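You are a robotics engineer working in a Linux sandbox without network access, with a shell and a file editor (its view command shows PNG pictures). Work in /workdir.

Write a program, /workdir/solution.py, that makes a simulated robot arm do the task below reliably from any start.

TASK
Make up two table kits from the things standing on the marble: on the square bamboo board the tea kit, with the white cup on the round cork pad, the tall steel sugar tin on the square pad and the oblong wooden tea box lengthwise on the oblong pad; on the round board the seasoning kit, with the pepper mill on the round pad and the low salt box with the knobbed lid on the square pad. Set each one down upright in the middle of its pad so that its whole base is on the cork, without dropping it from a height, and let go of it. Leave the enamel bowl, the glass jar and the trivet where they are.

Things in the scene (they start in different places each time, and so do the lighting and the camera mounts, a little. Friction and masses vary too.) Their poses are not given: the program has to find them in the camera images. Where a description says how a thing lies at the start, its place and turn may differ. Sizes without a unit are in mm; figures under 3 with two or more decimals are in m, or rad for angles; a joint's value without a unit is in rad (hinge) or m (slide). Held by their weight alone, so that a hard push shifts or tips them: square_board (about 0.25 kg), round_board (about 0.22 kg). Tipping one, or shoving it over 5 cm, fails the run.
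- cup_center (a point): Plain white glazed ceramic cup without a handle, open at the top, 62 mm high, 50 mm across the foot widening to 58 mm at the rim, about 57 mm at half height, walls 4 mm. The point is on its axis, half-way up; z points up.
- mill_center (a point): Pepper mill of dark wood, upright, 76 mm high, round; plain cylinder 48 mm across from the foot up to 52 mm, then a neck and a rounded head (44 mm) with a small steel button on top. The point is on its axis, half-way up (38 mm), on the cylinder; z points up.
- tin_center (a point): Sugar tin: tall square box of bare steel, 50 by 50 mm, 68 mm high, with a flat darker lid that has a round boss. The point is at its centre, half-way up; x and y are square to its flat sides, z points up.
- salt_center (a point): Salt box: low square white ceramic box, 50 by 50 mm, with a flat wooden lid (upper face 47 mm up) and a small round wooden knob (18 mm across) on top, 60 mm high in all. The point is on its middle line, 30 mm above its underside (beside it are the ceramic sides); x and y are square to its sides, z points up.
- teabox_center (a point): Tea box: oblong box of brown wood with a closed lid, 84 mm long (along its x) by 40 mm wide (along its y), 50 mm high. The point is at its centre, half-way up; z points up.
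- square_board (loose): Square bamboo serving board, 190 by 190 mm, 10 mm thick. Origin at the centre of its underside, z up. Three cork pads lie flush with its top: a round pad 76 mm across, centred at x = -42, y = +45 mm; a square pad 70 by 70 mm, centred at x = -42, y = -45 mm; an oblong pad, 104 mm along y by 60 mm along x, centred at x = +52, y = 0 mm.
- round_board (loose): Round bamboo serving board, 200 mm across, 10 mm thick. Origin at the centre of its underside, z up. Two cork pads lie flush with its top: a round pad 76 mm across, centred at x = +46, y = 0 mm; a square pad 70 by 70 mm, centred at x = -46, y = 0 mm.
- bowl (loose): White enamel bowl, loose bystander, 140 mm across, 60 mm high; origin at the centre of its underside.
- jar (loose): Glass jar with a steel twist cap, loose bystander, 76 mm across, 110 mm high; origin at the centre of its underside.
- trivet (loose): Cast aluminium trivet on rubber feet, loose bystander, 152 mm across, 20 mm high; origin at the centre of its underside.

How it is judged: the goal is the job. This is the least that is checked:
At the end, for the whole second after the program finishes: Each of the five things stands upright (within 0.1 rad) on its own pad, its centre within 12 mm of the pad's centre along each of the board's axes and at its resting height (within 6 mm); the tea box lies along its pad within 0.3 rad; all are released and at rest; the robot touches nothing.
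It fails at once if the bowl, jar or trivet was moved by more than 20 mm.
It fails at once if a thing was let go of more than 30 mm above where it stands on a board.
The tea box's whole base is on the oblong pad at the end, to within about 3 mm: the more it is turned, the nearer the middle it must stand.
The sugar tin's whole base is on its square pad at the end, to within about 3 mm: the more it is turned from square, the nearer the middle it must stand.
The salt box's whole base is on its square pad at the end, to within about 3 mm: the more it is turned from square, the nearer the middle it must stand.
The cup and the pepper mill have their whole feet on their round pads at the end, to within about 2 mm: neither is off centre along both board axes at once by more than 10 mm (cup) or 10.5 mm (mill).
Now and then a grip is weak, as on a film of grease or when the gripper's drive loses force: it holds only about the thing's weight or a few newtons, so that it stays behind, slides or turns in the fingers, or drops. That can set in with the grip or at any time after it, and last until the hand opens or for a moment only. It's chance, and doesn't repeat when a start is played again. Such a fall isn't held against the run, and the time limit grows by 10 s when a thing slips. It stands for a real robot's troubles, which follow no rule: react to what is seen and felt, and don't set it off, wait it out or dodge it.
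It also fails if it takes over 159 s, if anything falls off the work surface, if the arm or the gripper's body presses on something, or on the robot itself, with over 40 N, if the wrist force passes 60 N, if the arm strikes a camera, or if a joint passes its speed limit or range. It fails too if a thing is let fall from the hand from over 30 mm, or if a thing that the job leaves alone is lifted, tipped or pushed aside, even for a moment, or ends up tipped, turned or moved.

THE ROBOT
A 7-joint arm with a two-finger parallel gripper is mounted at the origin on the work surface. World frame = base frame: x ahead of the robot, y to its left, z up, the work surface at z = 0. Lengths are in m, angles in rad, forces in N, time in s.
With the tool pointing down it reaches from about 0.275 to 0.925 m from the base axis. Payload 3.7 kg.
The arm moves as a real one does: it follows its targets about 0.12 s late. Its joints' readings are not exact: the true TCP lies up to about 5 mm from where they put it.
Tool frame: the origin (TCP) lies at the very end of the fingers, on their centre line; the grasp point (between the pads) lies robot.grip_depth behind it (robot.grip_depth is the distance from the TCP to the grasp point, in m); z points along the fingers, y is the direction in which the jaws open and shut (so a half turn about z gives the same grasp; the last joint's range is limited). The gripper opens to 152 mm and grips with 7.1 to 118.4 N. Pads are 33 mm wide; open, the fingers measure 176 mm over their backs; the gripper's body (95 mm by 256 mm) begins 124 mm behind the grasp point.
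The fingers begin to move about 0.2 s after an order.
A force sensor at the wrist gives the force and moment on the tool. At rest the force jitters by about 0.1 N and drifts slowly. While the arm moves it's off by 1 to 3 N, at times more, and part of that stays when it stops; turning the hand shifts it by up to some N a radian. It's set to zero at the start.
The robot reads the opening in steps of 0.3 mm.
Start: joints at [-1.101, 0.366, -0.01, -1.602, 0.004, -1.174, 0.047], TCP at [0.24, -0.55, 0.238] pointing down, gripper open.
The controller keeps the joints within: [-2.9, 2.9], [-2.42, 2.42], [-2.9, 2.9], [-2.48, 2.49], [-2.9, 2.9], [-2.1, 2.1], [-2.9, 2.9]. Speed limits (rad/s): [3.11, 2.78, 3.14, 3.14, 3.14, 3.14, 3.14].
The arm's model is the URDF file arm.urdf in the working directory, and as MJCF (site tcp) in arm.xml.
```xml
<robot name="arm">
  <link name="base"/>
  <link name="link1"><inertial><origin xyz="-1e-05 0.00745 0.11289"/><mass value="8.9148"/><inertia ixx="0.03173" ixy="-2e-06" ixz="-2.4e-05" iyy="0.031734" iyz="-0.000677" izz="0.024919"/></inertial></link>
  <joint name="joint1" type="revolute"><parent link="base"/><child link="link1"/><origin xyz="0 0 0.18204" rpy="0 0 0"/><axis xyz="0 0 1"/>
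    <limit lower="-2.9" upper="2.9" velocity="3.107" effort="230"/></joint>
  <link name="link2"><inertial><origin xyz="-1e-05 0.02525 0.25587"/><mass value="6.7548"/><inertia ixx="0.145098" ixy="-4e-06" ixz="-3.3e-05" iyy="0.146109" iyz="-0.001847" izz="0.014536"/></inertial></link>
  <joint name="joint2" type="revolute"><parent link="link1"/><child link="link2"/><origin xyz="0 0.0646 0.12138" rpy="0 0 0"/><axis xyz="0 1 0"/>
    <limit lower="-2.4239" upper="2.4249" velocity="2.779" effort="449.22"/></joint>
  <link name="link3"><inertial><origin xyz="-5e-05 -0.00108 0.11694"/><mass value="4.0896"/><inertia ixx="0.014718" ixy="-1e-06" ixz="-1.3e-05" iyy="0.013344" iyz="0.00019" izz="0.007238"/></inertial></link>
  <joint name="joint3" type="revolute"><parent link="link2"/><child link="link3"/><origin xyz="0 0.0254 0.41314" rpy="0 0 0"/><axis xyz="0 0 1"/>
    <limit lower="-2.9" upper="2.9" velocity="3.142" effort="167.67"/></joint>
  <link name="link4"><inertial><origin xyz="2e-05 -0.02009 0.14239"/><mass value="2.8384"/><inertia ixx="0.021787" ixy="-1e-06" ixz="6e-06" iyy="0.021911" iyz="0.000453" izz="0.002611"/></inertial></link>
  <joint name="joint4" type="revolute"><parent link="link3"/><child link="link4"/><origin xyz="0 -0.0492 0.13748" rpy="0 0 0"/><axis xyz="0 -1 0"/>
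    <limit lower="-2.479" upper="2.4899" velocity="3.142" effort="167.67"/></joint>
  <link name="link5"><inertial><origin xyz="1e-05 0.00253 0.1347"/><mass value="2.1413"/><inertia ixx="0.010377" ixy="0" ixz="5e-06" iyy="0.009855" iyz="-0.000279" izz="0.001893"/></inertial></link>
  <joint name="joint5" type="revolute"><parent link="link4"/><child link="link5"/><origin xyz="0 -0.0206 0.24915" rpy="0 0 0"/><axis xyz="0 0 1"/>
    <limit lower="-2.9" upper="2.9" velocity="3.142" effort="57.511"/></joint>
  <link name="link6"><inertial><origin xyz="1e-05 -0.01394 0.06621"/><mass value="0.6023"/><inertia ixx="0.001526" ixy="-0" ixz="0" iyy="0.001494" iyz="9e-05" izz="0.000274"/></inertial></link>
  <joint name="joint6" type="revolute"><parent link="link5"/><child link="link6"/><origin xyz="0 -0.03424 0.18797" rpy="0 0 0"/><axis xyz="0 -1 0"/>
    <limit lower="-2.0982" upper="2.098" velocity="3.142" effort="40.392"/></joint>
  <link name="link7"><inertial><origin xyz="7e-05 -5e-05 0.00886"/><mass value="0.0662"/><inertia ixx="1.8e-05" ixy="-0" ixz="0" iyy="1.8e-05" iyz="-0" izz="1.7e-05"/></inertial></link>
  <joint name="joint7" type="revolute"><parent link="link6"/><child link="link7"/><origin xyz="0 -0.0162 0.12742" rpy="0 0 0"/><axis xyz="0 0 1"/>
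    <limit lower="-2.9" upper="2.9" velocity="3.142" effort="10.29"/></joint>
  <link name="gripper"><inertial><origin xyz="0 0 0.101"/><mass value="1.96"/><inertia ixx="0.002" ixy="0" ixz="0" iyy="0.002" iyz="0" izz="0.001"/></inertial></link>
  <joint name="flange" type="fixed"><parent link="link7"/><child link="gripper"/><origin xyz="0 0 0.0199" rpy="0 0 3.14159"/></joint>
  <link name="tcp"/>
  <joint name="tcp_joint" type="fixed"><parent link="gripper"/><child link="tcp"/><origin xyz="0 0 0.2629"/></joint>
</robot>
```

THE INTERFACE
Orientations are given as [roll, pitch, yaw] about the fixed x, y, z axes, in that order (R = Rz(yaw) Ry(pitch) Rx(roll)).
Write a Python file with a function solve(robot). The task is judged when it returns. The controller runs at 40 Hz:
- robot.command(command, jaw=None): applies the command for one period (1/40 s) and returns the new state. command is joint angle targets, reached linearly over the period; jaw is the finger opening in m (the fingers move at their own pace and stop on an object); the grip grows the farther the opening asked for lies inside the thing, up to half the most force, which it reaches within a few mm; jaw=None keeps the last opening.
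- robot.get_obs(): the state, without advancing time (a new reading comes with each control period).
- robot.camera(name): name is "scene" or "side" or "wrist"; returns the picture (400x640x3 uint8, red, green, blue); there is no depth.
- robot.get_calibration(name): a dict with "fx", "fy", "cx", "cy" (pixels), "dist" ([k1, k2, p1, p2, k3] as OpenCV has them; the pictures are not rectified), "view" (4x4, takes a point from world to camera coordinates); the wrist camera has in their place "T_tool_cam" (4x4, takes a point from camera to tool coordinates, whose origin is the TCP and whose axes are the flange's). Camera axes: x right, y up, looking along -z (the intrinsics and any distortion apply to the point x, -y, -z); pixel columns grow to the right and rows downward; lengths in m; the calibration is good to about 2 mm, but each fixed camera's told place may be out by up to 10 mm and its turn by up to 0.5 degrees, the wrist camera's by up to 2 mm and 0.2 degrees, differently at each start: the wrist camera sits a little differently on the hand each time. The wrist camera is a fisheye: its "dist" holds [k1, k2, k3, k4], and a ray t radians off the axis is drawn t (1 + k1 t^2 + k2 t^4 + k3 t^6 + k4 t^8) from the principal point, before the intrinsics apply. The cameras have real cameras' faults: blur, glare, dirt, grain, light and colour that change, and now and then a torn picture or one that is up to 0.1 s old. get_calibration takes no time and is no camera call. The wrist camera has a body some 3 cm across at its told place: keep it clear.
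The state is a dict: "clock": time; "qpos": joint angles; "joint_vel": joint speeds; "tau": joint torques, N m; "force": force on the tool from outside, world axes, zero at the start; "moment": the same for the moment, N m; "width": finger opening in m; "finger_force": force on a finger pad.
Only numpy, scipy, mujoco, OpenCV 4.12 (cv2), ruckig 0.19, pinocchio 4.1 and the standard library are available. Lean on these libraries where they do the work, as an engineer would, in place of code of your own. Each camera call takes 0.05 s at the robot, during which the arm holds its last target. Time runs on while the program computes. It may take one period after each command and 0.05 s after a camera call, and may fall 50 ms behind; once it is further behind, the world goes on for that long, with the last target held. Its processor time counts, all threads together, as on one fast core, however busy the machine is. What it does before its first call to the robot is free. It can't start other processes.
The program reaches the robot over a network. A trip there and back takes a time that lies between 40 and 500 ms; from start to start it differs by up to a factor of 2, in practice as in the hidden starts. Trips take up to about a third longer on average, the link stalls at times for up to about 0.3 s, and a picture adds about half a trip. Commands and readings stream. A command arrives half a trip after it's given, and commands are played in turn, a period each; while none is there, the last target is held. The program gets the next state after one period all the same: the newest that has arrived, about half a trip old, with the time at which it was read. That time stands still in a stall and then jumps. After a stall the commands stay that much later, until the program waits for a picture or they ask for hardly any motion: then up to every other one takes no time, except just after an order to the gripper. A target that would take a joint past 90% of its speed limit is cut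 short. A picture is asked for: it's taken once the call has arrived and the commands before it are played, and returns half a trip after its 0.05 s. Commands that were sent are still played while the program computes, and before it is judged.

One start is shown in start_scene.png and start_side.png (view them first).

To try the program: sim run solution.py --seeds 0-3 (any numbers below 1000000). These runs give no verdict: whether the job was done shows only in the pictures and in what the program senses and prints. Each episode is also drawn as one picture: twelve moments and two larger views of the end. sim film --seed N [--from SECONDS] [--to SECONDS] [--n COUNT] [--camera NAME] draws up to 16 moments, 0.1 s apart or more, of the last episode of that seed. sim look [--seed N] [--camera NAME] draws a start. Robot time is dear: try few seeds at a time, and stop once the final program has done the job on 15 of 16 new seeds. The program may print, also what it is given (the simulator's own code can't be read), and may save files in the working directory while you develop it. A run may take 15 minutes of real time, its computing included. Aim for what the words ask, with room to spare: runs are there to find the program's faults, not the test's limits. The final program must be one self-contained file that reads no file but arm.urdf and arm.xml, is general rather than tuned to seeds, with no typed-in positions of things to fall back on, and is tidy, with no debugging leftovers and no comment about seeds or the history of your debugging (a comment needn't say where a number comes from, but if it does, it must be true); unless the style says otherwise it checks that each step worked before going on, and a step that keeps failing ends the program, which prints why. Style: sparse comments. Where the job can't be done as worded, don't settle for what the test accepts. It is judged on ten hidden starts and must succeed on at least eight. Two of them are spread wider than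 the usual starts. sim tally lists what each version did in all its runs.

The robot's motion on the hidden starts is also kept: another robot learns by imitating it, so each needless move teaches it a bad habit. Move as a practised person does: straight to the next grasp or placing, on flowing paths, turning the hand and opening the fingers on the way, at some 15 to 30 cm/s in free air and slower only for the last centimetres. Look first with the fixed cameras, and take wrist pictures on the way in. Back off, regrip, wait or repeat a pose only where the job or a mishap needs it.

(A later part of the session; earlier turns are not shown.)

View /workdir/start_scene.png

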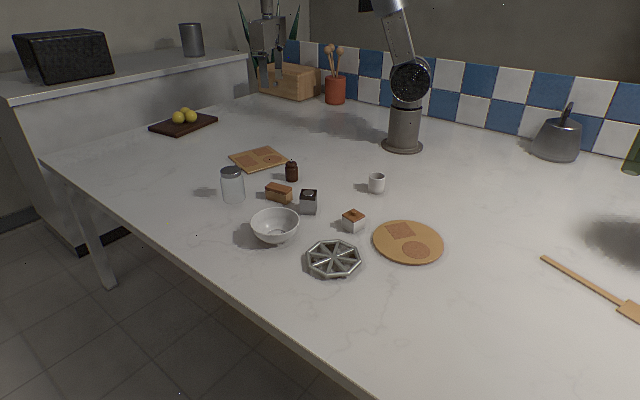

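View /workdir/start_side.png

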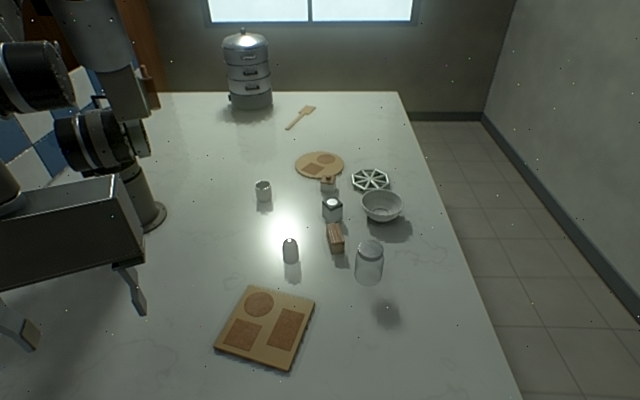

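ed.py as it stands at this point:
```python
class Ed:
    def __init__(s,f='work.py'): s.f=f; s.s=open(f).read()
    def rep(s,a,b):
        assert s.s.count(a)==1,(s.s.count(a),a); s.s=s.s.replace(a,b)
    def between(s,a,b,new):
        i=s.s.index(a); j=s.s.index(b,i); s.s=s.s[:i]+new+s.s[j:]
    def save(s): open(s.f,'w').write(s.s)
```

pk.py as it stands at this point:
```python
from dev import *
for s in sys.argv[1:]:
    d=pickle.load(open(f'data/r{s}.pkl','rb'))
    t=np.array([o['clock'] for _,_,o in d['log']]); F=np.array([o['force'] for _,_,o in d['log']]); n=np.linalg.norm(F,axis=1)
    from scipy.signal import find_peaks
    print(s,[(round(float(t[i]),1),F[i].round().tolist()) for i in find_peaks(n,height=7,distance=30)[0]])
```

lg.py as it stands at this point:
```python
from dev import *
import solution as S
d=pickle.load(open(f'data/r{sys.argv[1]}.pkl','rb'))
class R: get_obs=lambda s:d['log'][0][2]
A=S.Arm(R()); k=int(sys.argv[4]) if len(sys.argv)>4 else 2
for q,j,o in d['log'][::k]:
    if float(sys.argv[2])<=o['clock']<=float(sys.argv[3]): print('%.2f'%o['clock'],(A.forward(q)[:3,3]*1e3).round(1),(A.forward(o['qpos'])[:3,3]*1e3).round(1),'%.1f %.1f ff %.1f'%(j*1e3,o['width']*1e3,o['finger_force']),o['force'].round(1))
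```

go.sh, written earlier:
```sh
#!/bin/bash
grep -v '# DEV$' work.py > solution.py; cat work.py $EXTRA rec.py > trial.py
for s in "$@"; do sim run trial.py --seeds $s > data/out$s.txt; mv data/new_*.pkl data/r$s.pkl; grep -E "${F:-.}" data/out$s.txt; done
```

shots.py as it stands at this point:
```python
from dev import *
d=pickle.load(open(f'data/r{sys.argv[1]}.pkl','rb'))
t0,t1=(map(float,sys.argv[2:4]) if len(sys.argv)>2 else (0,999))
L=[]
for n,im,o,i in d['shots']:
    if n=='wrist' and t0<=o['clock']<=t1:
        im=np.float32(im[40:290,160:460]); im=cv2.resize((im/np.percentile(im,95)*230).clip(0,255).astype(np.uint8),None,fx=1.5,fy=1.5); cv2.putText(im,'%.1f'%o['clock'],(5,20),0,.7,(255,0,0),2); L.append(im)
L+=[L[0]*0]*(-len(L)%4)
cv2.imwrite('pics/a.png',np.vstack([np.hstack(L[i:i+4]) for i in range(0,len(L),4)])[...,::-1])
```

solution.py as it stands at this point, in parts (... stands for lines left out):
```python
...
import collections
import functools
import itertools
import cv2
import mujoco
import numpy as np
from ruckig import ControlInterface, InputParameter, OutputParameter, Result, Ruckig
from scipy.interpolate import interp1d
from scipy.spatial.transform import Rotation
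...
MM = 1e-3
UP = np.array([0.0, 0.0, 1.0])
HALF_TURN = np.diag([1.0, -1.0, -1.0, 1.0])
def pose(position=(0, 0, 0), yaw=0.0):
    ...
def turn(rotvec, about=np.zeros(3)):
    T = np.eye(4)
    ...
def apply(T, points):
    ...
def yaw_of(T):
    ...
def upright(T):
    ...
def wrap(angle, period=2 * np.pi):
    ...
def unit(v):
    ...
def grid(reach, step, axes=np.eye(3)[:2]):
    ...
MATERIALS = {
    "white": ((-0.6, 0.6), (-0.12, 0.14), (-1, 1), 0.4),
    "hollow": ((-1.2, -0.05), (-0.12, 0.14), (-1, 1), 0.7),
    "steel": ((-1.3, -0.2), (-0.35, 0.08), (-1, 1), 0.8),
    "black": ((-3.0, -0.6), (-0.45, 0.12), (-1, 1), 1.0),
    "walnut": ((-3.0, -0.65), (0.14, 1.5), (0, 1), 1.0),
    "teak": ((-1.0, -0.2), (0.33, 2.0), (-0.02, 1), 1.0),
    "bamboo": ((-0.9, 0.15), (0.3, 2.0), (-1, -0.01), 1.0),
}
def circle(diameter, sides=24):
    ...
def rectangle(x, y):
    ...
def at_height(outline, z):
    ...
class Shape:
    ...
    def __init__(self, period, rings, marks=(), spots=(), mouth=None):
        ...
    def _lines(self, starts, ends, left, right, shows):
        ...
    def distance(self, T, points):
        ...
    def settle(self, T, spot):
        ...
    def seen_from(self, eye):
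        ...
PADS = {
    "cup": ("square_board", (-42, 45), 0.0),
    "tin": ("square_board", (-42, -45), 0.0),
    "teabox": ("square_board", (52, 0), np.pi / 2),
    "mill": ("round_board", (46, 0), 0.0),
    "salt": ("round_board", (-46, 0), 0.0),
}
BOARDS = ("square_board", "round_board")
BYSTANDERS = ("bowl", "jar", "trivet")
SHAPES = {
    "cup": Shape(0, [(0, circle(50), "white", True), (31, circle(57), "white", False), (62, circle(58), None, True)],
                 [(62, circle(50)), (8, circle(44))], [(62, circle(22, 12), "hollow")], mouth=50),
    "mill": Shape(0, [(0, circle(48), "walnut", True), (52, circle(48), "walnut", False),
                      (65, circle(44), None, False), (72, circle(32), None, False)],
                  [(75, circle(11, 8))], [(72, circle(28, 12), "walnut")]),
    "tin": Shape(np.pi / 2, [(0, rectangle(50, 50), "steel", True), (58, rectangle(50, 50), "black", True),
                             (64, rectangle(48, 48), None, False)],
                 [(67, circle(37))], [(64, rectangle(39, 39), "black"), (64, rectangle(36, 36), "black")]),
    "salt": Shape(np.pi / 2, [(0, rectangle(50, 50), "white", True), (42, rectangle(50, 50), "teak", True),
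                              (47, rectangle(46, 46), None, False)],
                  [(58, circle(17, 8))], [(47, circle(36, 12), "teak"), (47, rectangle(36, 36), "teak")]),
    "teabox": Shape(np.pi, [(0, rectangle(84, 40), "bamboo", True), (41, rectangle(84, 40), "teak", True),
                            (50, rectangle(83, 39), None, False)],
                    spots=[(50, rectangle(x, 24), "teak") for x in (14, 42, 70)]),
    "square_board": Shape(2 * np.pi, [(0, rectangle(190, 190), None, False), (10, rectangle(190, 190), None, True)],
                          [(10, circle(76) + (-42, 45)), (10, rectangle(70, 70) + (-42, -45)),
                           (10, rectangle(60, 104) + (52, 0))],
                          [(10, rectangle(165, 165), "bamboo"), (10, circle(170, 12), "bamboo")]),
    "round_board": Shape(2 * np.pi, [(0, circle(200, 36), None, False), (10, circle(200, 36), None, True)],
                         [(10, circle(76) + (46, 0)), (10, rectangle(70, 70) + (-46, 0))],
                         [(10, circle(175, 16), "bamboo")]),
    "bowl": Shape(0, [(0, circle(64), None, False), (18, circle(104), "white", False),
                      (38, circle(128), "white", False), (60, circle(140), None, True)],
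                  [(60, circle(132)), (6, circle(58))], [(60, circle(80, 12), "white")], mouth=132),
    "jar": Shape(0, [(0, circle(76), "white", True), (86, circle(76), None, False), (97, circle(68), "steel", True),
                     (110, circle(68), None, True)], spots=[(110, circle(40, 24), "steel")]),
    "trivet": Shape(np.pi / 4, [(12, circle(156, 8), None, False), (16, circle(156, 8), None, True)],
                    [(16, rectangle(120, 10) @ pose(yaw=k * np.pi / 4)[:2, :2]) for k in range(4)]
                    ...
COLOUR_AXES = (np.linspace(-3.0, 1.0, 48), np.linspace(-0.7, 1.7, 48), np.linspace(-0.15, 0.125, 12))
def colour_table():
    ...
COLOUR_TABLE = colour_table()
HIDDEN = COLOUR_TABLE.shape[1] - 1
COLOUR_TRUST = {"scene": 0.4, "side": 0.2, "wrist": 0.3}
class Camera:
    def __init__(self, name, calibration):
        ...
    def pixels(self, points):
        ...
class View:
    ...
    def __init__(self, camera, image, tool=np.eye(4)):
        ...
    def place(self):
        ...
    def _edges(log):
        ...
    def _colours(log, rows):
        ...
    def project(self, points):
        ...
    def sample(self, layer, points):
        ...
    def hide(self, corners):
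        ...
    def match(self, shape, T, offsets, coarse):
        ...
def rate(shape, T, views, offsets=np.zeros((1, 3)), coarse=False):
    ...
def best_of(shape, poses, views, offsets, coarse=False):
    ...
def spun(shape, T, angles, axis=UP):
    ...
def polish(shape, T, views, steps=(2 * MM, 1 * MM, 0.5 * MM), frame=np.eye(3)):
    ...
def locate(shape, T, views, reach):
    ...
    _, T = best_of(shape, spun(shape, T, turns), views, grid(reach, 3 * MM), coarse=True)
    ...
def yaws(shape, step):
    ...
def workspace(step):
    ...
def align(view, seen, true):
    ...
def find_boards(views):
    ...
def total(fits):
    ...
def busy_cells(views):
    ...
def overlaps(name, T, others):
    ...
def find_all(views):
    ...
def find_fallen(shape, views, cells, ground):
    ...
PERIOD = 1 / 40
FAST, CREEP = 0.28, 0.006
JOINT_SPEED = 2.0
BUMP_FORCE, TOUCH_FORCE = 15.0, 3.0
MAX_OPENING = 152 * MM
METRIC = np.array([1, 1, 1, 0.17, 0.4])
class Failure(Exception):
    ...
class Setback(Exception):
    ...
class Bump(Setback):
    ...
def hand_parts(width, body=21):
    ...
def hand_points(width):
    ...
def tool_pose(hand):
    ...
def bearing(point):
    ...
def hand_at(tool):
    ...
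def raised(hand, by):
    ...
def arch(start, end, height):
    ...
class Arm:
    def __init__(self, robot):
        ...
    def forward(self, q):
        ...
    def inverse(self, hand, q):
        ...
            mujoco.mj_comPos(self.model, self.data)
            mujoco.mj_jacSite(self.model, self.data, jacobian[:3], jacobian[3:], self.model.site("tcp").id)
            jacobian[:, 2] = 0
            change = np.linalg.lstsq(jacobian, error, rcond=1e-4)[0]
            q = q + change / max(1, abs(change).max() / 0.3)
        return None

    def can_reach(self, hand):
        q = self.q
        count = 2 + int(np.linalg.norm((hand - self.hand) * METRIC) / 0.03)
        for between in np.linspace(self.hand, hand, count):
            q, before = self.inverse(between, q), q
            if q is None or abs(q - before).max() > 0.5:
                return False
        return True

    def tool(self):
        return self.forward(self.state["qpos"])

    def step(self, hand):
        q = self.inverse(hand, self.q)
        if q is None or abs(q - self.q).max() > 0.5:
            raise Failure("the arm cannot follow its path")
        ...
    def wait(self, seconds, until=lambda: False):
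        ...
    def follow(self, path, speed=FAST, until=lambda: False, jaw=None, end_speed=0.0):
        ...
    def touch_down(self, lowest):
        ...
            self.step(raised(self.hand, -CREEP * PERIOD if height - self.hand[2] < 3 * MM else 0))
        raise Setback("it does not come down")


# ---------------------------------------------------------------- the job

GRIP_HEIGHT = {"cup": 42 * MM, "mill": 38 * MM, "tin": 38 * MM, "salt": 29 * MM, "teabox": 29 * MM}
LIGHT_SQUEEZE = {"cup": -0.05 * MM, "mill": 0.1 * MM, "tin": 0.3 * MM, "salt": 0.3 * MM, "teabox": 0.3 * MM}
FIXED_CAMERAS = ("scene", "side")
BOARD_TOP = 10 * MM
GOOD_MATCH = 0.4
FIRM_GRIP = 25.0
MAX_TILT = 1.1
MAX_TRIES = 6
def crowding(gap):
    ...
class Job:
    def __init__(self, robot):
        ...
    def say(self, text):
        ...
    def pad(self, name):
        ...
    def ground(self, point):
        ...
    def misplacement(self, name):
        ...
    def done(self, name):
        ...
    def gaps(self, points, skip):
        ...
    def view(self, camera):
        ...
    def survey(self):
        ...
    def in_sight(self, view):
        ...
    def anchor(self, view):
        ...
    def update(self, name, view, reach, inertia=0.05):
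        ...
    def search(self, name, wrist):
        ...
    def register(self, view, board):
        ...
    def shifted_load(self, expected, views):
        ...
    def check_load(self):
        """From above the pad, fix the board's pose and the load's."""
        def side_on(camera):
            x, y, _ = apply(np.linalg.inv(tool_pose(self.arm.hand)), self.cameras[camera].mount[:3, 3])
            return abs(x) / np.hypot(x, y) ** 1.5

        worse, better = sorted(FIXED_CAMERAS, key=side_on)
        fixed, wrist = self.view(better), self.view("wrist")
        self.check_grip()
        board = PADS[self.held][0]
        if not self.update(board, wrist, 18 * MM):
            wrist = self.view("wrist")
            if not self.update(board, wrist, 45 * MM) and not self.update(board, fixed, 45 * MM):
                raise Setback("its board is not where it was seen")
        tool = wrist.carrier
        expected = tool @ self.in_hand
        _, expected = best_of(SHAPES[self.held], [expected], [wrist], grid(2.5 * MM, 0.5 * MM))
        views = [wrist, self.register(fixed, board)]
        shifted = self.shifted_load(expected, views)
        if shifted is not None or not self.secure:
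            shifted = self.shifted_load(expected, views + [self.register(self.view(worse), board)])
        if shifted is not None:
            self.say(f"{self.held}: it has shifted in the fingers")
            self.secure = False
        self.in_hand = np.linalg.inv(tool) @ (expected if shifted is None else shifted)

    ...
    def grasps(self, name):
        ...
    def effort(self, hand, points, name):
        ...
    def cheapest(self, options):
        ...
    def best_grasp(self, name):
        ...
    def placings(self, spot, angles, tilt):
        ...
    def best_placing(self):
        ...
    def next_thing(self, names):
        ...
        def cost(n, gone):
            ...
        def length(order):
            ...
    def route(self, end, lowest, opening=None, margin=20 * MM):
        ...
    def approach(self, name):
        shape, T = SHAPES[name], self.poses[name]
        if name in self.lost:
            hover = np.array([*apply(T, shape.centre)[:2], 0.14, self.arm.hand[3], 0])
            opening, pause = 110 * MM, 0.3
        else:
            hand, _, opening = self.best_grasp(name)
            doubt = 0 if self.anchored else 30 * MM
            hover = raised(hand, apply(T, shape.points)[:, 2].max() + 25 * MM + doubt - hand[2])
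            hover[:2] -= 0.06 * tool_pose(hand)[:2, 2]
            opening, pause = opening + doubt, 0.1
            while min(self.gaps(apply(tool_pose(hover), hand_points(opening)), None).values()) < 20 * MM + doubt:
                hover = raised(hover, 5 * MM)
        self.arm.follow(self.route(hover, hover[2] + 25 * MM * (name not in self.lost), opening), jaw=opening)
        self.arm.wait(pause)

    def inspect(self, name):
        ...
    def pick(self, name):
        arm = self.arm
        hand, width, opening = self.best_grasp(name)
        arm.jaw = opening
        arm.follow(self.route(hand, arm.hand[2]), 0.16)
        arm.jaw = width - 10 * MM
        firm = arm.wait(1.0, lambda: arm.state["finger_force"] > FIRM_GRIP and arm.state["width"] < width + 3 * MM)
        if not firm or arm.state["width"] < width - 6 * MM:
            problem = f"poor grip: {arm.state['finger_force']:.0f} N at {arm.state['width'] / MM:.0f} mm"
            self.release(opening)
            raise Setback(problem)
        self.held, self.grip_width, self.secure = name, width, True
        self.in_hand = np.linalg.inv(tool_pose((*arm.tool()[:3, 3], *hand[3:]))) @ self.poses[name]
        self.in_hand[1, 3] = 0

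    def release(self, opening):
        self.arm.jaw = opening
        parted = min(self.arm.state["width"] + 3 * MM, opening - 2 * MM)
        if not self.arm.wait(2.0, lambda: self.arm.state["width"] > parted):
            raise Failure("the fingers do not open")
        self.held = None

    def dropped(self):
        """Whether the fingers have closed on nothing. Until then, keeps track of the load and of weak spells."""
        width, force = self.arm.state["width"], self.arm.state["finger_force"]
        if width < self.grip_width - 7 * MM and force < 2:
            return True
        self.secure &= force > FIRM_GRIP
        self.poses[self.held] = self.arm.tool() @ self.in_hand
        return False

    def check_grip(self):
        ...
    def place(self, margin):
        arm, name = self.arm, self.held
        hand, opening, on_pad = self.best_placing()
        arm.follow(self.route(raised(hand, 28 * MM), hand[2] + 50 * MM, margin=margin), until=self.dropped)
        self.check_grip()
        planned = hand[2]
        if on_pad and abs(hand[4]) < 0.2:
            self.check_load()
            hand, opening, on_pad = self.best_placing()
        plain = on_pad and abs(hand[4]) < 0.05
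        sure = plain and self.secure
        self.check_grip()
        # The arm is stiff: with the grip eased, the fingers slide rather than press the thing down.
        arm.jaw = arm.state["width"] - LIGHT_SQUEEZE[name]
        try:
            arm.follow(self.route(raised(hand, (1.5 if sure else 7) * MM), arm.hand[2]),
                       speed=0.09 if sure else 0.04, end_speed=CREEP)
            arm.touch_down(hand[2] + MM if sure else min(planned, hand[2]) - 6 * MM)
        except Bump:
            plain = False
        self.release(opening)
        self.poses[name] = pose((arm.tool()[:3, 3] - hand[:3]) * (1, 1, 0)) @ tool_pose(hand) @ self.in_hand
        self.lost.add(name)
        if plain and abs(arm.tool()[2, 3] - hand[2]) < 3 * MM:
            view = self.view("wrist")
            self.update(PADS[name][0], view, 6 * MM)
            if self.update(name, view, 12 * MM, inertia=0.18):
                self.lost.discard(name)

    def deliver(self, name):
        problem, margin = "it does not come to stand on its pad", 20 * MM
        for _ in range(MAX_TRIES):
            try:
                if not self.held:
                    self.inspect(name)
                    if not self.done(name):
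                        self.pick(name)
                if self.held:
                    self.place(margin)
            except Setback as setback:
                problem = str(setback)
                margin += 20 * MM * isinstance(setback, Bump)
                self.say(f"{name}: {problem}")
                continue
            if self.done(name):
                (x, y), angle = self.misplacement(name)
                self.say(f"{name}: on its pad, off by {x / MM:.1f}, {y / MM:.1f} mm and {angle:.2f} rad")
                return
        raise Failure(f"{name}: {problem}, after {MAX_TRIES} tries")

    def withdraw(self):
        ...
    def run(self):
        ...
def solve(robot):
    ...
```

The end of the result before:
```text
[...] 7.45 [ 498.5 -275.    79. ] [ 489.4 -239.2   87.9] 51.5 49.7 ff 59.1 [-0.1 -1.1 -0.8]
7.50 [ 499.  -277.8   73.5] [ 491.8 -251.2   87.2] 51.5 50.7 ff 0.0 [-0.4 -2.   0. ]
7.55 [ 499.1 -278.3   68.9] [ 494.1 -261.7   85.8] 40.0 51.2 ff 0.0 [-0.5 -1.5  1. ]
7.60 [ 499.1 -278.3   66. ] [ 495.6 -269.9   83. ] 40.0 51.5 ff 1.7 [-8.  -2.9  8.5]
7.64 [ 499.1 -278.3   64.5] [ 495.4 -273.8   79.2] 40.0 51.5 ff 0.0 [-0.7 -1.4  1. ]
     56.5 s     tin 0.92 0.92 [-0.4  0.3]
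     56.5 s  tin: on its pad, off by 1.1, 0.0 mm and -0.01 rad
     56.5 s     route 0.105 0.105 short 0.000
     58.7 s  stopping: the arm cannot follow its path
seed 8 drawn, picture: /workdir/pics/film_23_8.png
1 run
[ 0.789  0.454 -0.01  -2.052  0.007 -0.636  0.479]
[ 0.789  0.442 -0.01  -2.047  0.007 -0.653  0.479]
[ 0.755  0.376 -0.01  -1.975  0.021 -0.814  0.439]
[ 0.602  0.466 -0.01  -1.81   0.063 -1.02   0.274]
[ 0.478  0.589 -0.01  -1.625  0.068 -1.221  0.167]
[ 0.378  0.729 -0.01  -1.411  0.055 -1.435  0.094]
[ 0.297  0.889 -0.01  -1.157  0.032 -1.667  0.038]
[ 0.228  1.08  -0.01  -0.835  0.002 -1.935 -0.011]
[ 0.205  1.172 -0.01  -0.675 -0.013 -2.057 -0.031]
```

```bash
cd /workdir; python3 - <<'E' || exit
from ed import Ed
e=Ed()
e.between("    def can_reach(","    def tool(self)",'''    def can_reach(self, hand):
        """Whether the arm can get there from above, and from behind if the hand leans."""
        q, above = self.q, raised(hand, 0.13)
        for a, b in itertools.pairwise((self.hand, backed_off(above), above, hand)):
            for between in np.linspace(a, b, 2 + int(np.linalg.norm((b - a) * METRIC) / 0.03))[1:]:
                q, before = self.inverse(between, q), q
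                if q is None or abs(q - before).max() > 0.5:
                    return False
        return True

''')
e.rep("def arch(",'''def backed_off(hand):
    """Moved back the way it leans, so that the wrist camera sees what is below it."""
    return hand - 0.06 * np.array([*tool_pose(hand)[:2, 2], 0, 0, 0])


def arch(''')
e.rep('''            hover = raised(hand, apply(T, shape.points)[:, 2].max() + 25 * MM + doubt - hand[2])
            hover[:2] -= 0.06 * tool_pose(hand)[:2, 2]
''','''            hover = raised(backed_off(hand), apply(T, shape.points)[:, 2].max() + 25 * MM + doubt - hand[2])
''')
e.between("    def dropped(","    def deliver(",'''    def slack(self):
        """Whether the fingers feel nothing. Until then, keeps track of the load and of weak spells."""
        force = self.arm.state["finger_force"]
        if force < 0.3:
            return True
        if self.arm.jaw < self.arm.state["width"] - 3 * MM and force < FIRM_GRIP:
            self.secure = False
        self.poses[self.held] = self.arm.tool() @ self.in_hand
        return False

    def carry(self, path, **manner):
        if not self.slack() and not self.arm.follow(path, until=self.slack, **manner):
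            return
        self.arm.jaw, self.secure = self.grip_width - FULL_SQUEEZE, False
        if not self.arm.wait(0.6, lambda: self.arm.state["width"] < self.arm.jaw + 2 * MM and self.slack()):
            raise Setback("it slid in the fingers")
        T = self.poses[self.held]
        self.poses[self.held] = pose(self.ground(T[:3, 3]), yaw_of(T))
        self.lost.add(self.held)
        self.held = None
        raise Setback("it slipped out of the fingers")

    def place(self, margin):
        arm, name = self.arm, self.held
        arm.jaw = self.grip_width - FULL_SQUEEZE
        hand, opening, on_pad = self.best_placing()
        # High enough for the fingertips to miss the thing, should it fall out at the last moment.
        hover = raised(hand, SHAPES[name].height - GRIP_HEIGHT[name] + self.robot.grip_depth + 3 * MM)
        self.carry(self.route(hover, hover[2] + 15 * MM, margin=margin))
        planned = hand[2]
        if on_pad and abs(hand[4]) < 0.2:
            self.check_load()
            hand, opening, on_pad = self.best_placing()
        plain = on_pad and abs(hand[4]) < 0.05
        sure = plain and self.secure
        # The arm is stiff: with the grip eased, the fingers slide rather than press the thing down.
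        arm.jaw = arm.state["width"] - LIGHT_SQUEEZE[name]
        try:
            self.carry(self.route(raised(hand, (1.5 if sure else 7) * MM), arm.hand[2]),
                       speed=0.1 if sure else 0.05, end_speed=CREEP)
            arm.touch_down(hand[2] + MM if sure else min(planned, hand[2]) - 6 * MM)
        except Bump:
            plain = False
        self.say(f"   contact {sure} {(arm.tool()[2, 3] - hand[2]) / MM:.1f} {hand.round(3)} ff {arm.state['finger_force']:.0f}")  # DEV
        self.release(opening)
        shift = arm.tool()[:3, 3] - hand[:3]
        self.poses[name] = pose(shift * (1, 1, 0)) @ tool_pose(hand) @ self.in_hand
        self.lost.add(name)
        if plain and abs(shift[2]) < 3 * MM:
            view = self.view("wrist")
            self.update(PADS[name][0], view, 6 * MM)
            if self.update(name, view, 12 * MM, inertia=0.18):
                self.lost.discard(name)

''')
e.rep("        self.check_grip()\n        board =","        if self.slack():\n            return\n        board =")
e.rep("arm.jaw = width - 10 * MM","arm.jaw = width - FULL_SQUEEZE")
e.rep("LIGHT_SQUEEZE = {","FULL_SQUEEZE = 10 * MM\n# Below the opening read in a full grip, when the pads are already pressed in a little.\nLIGHT_SQUEEZE = {")
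e.save()
E
export F='seed|peaks|:|hold|contact|search|Error|line'; EXTRA=drop.py ./go.sh 9 10; python3 pk.py 9 10
```

```text
seed 9: ran (71.86 s, 3.08 s of it while the program computed)
  peaks (forces smoothed over 0.04 s; joint_speed as a share of its limit): {'wrist_N': 27.74, 'joint_speed': 0.31}
  printed:
      7.7 s  tin: it slipped out of the fingers
      9.4 s     search tin [0.79] [ 0.491 -0.265  0.01 ] [0. 0. 1.] [0.94 0.34 0.  ]
     12.5 s     hold tin 0.82 0.82 [ 0.6 -2.1  5.9] 0.00 w 0.0497 ff 59 [1.06 0.94 0.67 0.68]
     13.5 s     contact True 0.9 [ 0.498 -0.279  0.037 -1.282 -0.   ] ff 23
     13.9 s  tin: on its pad, off by -0.2, -0.9 mm and -0.02 rad
     19.4 s  teabox: it slipped out of the fingers
     21.1 s     search teabox [0.72] [ 0.584 -0.199  0.01 ] [0. 0. 1.] [ 0.35 -0.94  0.  ]
     25.7 s     hold teabox 0.70 0.69 [ 0.  -0.1  3.1] 0.00 w 0.0399 ff 59 [0.84 0.82 0.57 0.58]
     26.6 s     contact True 0.7 [ 0.575 -0.211  0.028 -1.271 -0.   ] ff 17
     27.0 s  teabox: on its pad, off by 0.4, 1.3 mm and 0.01 rad
     31.9 s  mill: it slid in the fingers
     33.9 s     hold mill 0.02 0.23 [  1.8  -5.7 -34.5] 1.10 w 0.0389 ff 36 [ 0.06  0.29 -0.01  0.21]
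     34.1 s     hold mill 0.01 0.43 [  4.2 -13.7 -36.7] 0.09 w 0.0389 ff 36 [ 0.06  0.38 -0.01  0.22 -0.04  0.79]
     34.1 s  mill: it has shifted in the fingers
     36.6 s     contact False 0.8 [ 0.588  0.332  0.074 -1.271  0.094] ff 22
     38.6 s     search mill [0.79] [0.604 0.324 0.01 ] [0. 0. 1.] [-1.  0.  0.]
     41.6 s     hold mill 0.57 0.63 [-0.2  0.8 -4.6] 0.00 w 0.0472 ff 59 [0.71 0.81 0.44 0.42]
     42.6 s     contact True 1.0 [ 0.59   0.318  0.036 -1.271 -0.   ] ff 24
     43.0 s  mill: on its pad, off by -0.3, -1.4 mm and 0.00 rad
     47.5 s  salt: it slipped out of the fingers
     49.3 s     search salt [0.66] [0.546 0.135 0.   ] [0. 0. 1.] [-0.79 -0.62  0.  ]
     52.0 s  salt: the hand met something
     53.6 s     hold salt 0.68 0.68 [0. 0. 0.] 0.00 w 0.0497 ff 59 [0.84 0.84 0.47 0.47]
     53.8 s     hold salt 0.56 0.56 [-0.7  0.2 -2.1] 0.00 w 0.0497 ff 59 [0.84 0.88 0.47 0.46 0.28 0.29]
     55.4 s     contact False 4.6 [ 0.561  0.233  0.029 -0.331 -0.   ] ff 23
     57.5 s     search salt [0.72] [0.559 0.233 0.01 ] [0. 0. 1.] [0.33 0.94 0.  ]
     57.8 s  salt: on its pad, off by 0.6, 2.0 mm and -0.02 rad
     61.8 s  cup: it slipped out of the fingers
     63.6 s     search cup [0.58] [0.477 0.006 0.   ] [0. 0. 1.] [1. 0. 0.]
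     65.9 s  cup: the hand met something
     67.8 s     hold cup 0.61 0.59 [ 1.4 -0.5  5.2] 0.00 w 0.0565 ff 59 [0.81 0.77 0.35 0.35]
     69.2 s     contact True 1.0 [ 0.474 -0.193  0.042 -0.591 -0.   ] ff 17
     69.6 s  cup: on its pad, off by 2.9, -2.2 mm and 0.00 rad
seed 9 drawn, picture: /workdir/pics/film_25_9.png
seed 10: stopped at 61.21 s: the force at the wrist passed 60 N (61.21 s, 5.6 s of it while the program computed)
  peaks (forces smoothed over 0.04 s; joint_speed as a share of its limit): {'wrist_N': 87.34, 'joint_speed': 0.6}
  printed:
      7.4 s  salt: it slipped out of the fingers
      9.1 s     search salt [0.44, 0.44, 0.44] [ 0.511 -0.16   0.   ] [0. 0. 1.] [1.   0.04 0.  ]
     15.6 s     hold salt 0.57 0.67 [-1.2 -2.   6.8] 0.08 w 0.0497 ff 57 [0.66 0.78 0.39 0.56]
     15.7 s     hold salt 0.49 0.56 [-1.2 -2.   6.8] 0.08 w 0.0497 ff 57 [0.66 0.78 0.39 0.56 0.25 0.27]
     16.7 s     contact True 0.9 [ 0.394 -0.286  0.028 -2.094 -0.   ] ff 23
     17.1 s  salt: on its pad, off by -3.7, -2.6 mm and 0.06 rad
     22.1 s  mill: it slipped out of the fingers
     23.8 s     search mill [-0.01, 0.65] [ 0.466 -0.114  0.024] [ 0.76 -0.65  0.  ] [ 0. -0. -1.]
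     31.2 s     contact False -0.1 [ 0.57  -0.09   0.013 -0.757 -0.   ] ff 16
     33.2 s     search mill [0.72] [ 0.592 -0.112  0.024] [-0.66  0.75  0.  ] [-0.  0. -1.]
     43.7 s     contact False -3.8 [ 0.444 -0.198  0.042 -2.019  1.021] ff 17
     47.1 s     search mill [0.73] [ 0.442 -0.203  0.01 ] [0. 0. 1.] [1. 0. 0.]
     47.3 s  mill: on its pad, off by 1.7, -1.0 mm and 0.00 rad
     51.5 s  cup: it slipped out of the fingers
     53.2 s     search cup [0.55] [0.442 0.11  0.   ] [0. 0. 1.] [-1.  0.  0.]
     55.5 s  cup: the hand met something
     57.3 s     hold cup 0.68 0.69 [-0.4  3.6 -3.8] 0.07 w 0.0570 ff 59 [0.83 0.79 0.52 0.59]
     58.2 s     contact True 1.0 [ 0.436  0.303  0.042 -1.462 -0.   ] ff 19
     58.7 s  cup: on its pad, off by -0.4, 0.6 mm and 0.00 rad
seed 10 drawn, picture: /workdir/pics/film_26_10.png
9 [(31.2, [-7.0, -3.0, 3.0]), (51.8, [-3.0, -1.0, 25.0]), (55.6, [-1.0, -1.0, 14.0]), (65.7, [-2.0, 1.0, 28.0])]
10 [(27.7, [0.0, 1.0, 8.0]), (31.2, [-2.0, 1.0, 15.0]), (43.8, [-2.0, 1.0, 11.0]), (55.3, [-2.0, 0.0, 31.0])]
```

```bash
cd /workdir; tail -9 data/out10.txt; sed -n 4,22p data/out10.txt; python3 lg.py 10 60.0 61.3 3; echo; python3 lg.py 10 54.3 55.5 3; python3 shots.py 10 0 17.2; cp pics/a.png pics/b.png; python3 shots.py 10 57 62; python3 -c "
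import cv2,numpy as np; cv2.imwrite('pics/a.png',np.vstack([cv2.imread('pics/b.png'),cv2.imread('pics/a.png')]))"
```

View /workdir/pics/a.png

View /workdir/pics/film_26_10.png

```text
     58.7 s     route 0.100 0.100 short 0.000
     60.6 s     tin 1.10 1.09 [-1.  -0.7]
     60.6 s     jar 0.69 0.69 [2.9 0.3]
     60.6 s     trivet 0.59 0.58 [-1.   1.2]
     60.6 s     teabox 0.93 0.93 [2.5 2.1]
     60.6 s     pick teabox [ 0.634  0.172  0.018 -1.366 -0.   ] open 0.053 gap 0.009
     60.6 s     route 0.075 0.075 short 0.000
seed 10 drawn, picture: /workdir/pics/film_26_10.png
1 run
      0.2 s     route 0.143 0.238 short 0.000
      4.7 s     round_board 1.00 1.02 [3.3 2.1]
      4.7 s     mill 0.83 0.83 [-1.7 -0.3]
      4.7 s     salt 1.00 0.99 [1.7 1.4]
      4.7 s     pick salt [ 0.546 -0.115  0.018 -1.401 -0.   ] open 0.074 gap 0.034
      4.7 s     route 0.118 0.118 short 0.000
      6.2 s     route 0.085 0.085 short 0.000
      7.4 s  salt: it slipped out of the fingers
      7.4 s     route 0.140 0.140 short 0.000
      8.9 s     round_board 0.99 0.99 [ 0.7 -1.8]
      8.9 s     mill 0.89 0.89 [ 1.7 -0.4]
      9.1 s     search salt [0.44, 0.44, 0.44] [ 0.511 -0.16   0.   ] [0. 0. 1.] [1.   0.04 0.  ]
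     12.1 s     salt 0.86 0.86 [ 0.3 -0.7]
     12.1 s     pick salt [ 0.511 -0.161  0.018 -1.545 -0.   ] open 0.074 gap 0.008
     12.1 s     route 0.140 0.140 short 0.000
     13.8 s     route 0.086 0.086 short 0.000
     15.6 s     round_board 0.73 0.73 [-0.7  0.7]
     15.6 s     hold salt 0.57 0.67 [-1.2 -2.   6.8] 0.08 w 0.0497 ff 57 [0.66 0.78 0.39 0.56]
     15.7 s     hold salt 0.49 0.56 [-1.2 -2.   6.8] 0.08 w 0.0497 ff 57 [0.66 0.78 0.39 0.56 0.25 0.27]
60.05 [630.9 170.7  88.6] [597.9 191.3 101.5] 53.0 53.0 ff 0.0 [1.  0.  1.3]
60.12 [631.9 170.   80.7] [613.  181.1  99.8] 53.0 53.0 ff 0.0 [ 0.4 -0.3  1.6]
60.20 [632.  170.   76.4] [624.4 173.3  95.4] 53.0 53.0 ff 0.0 [ 3.7 -1.1  2.3]
60.27 [632.  170.   75.1] [627.2 168.8  87.1] 53.0 53.0 ff 0.0 [ 1.4 -0.9 -0.3]
60.35 [632. 170.  75.] [628.8 168.5  79.8] 53.0 53.0 ff 0.0 [ 0.9 -0.3 -1.4]
60.42 [632. 170.  75.] [630.5 169.   76.4] 53.0 53.0 ff 0.0 [ 0.3 -0.  -0.9]
60.63 [632. 170.  75.] [632.  169.4  75.7] 53.0 53.0 ff 0.0 [-0.2 -0.2  0.1]
60.71 [632.4 170.3  75. ] [632.1 169.5  75.7] 53.0 53.0 ff 0.0 [0.  0.1 0.3]
60.78 [633.6 171.3  74.9] [632.2 169.5  75.7] 53.0 53.0 ff 0.0 [-0.1 -0.1  0.1]
60.86 [634.3 172.   68. ] [632.2 169.5  75.7] 53.0 53.0 ff 0.0 [-0.1 -0.   0.6]
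60.93 [634.4 172.1  57.4] [632.  169.5  74.6] 53.0 53.0 ff 0.0 [-0.6 -0.1  1.1]
61.01 [634.5 172.1  45.6] [634.  170.1  70.4] 53.0 53.0 ff 0.0 [-1.6 -0.9  1.2]
61.08 [634.5 172.1  34.4] [638.1 171.3  62.7] 53.0 53.0 ff 0.0 [-0.8 -0.2  1.9]
61.16 [634.5 172.1  25.3] [640.7 172.   51.8] 53.0 53.0 ff 0.0 [0.8 0.9 1.6]

54.30 [441.3 110.3  65.7] [444.3 110.9  96. ] 82.0 82.1 ff 0.0 [0.  0.6 0.4]
54.38 [441.3 110.3  53.8] [444.4 110.9  83.9] 82.0 82.1 ff 0.0 [-0.6 -0.2  0.3]
54.45 [441.3 110.3  43.2] [444.6 110.9  71.9] 82.0 82.1 ff 0.0 [-0.7 -1.2 -0.2]
54.52 [441.4 110.3  35.6] [444.7 110.8  60.1] 82.0 82.1 ff 0.0 [-0.5 -0.2  0.4]
54.60 [441.4 110.3  31.7] [444.5 110.7  49.2] 82.0 82.1 ff 0.0 [ 0.3 -0.2 -0.1]
54.67 [441.4 110.3  30.6] [444.  110.5  40.5] 82.0 82.1 ff 0.0 [ 0.2 -0.3 -0.9]
54.75 [441.4 110.3  30.5] [443.1 110.2  34.9] 48.0 82.1 ff 0.0 [ 0.  -0.  -1.1]
54.83 [441.4 110.3  30.5] [442.6 110.   32.4] 48.0 82.1 ff 0.0 [-0.1  0.3 -0.5]
54.90 [441.4 110.3  30.5] [442.6 110.   31.8] 48.0 82.1 ff 0.0 [0.1 0.2 0.1]
54.98 [441.4 110.3  30.5] [442.7 110.   31.8] 48.0 82.1 ff 0.0 [0.  0.  0.4]
55.05 [441.4 110.3  30.5] [442.6 110.2  31.8] 48.0 74.3 ff 0.0 [-0.1 -0.   0.1]
55.12 [441.4 110.3  30.5] [442.3 110.4  31.7] 48.0 59.2 ff 0.0 [-0.2 -0.3 -1.1]
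55.20 [441.4 110.3  30.6] [442.4 110.5  31.6] 48.0 57.0 ff 59.1 [-0.4 -0.7 12.4]
55.27 [442.3 110.5  31.6] [442.3 110.5  31.5] 48.0 57.0 ff 59.0 [-2.2  0.2 30.9]
55.35 [442.3 110.5  31.6] [442.4 110.5  31.5] 48.0 57.0 ff 59.0 [-2.1  0.3 31. ]
55.42 [442.3 110.5  31.6] [442.3 110.5  31.5] 48.0 57.0 ff 59.0 [-2.2  0.4 30.9]
55.50 [442.3 110.5  31.6] [442.3 110.5  31.5] 48.0 57.0 ff 59.0 [-2.1  0.3 30.9]
```

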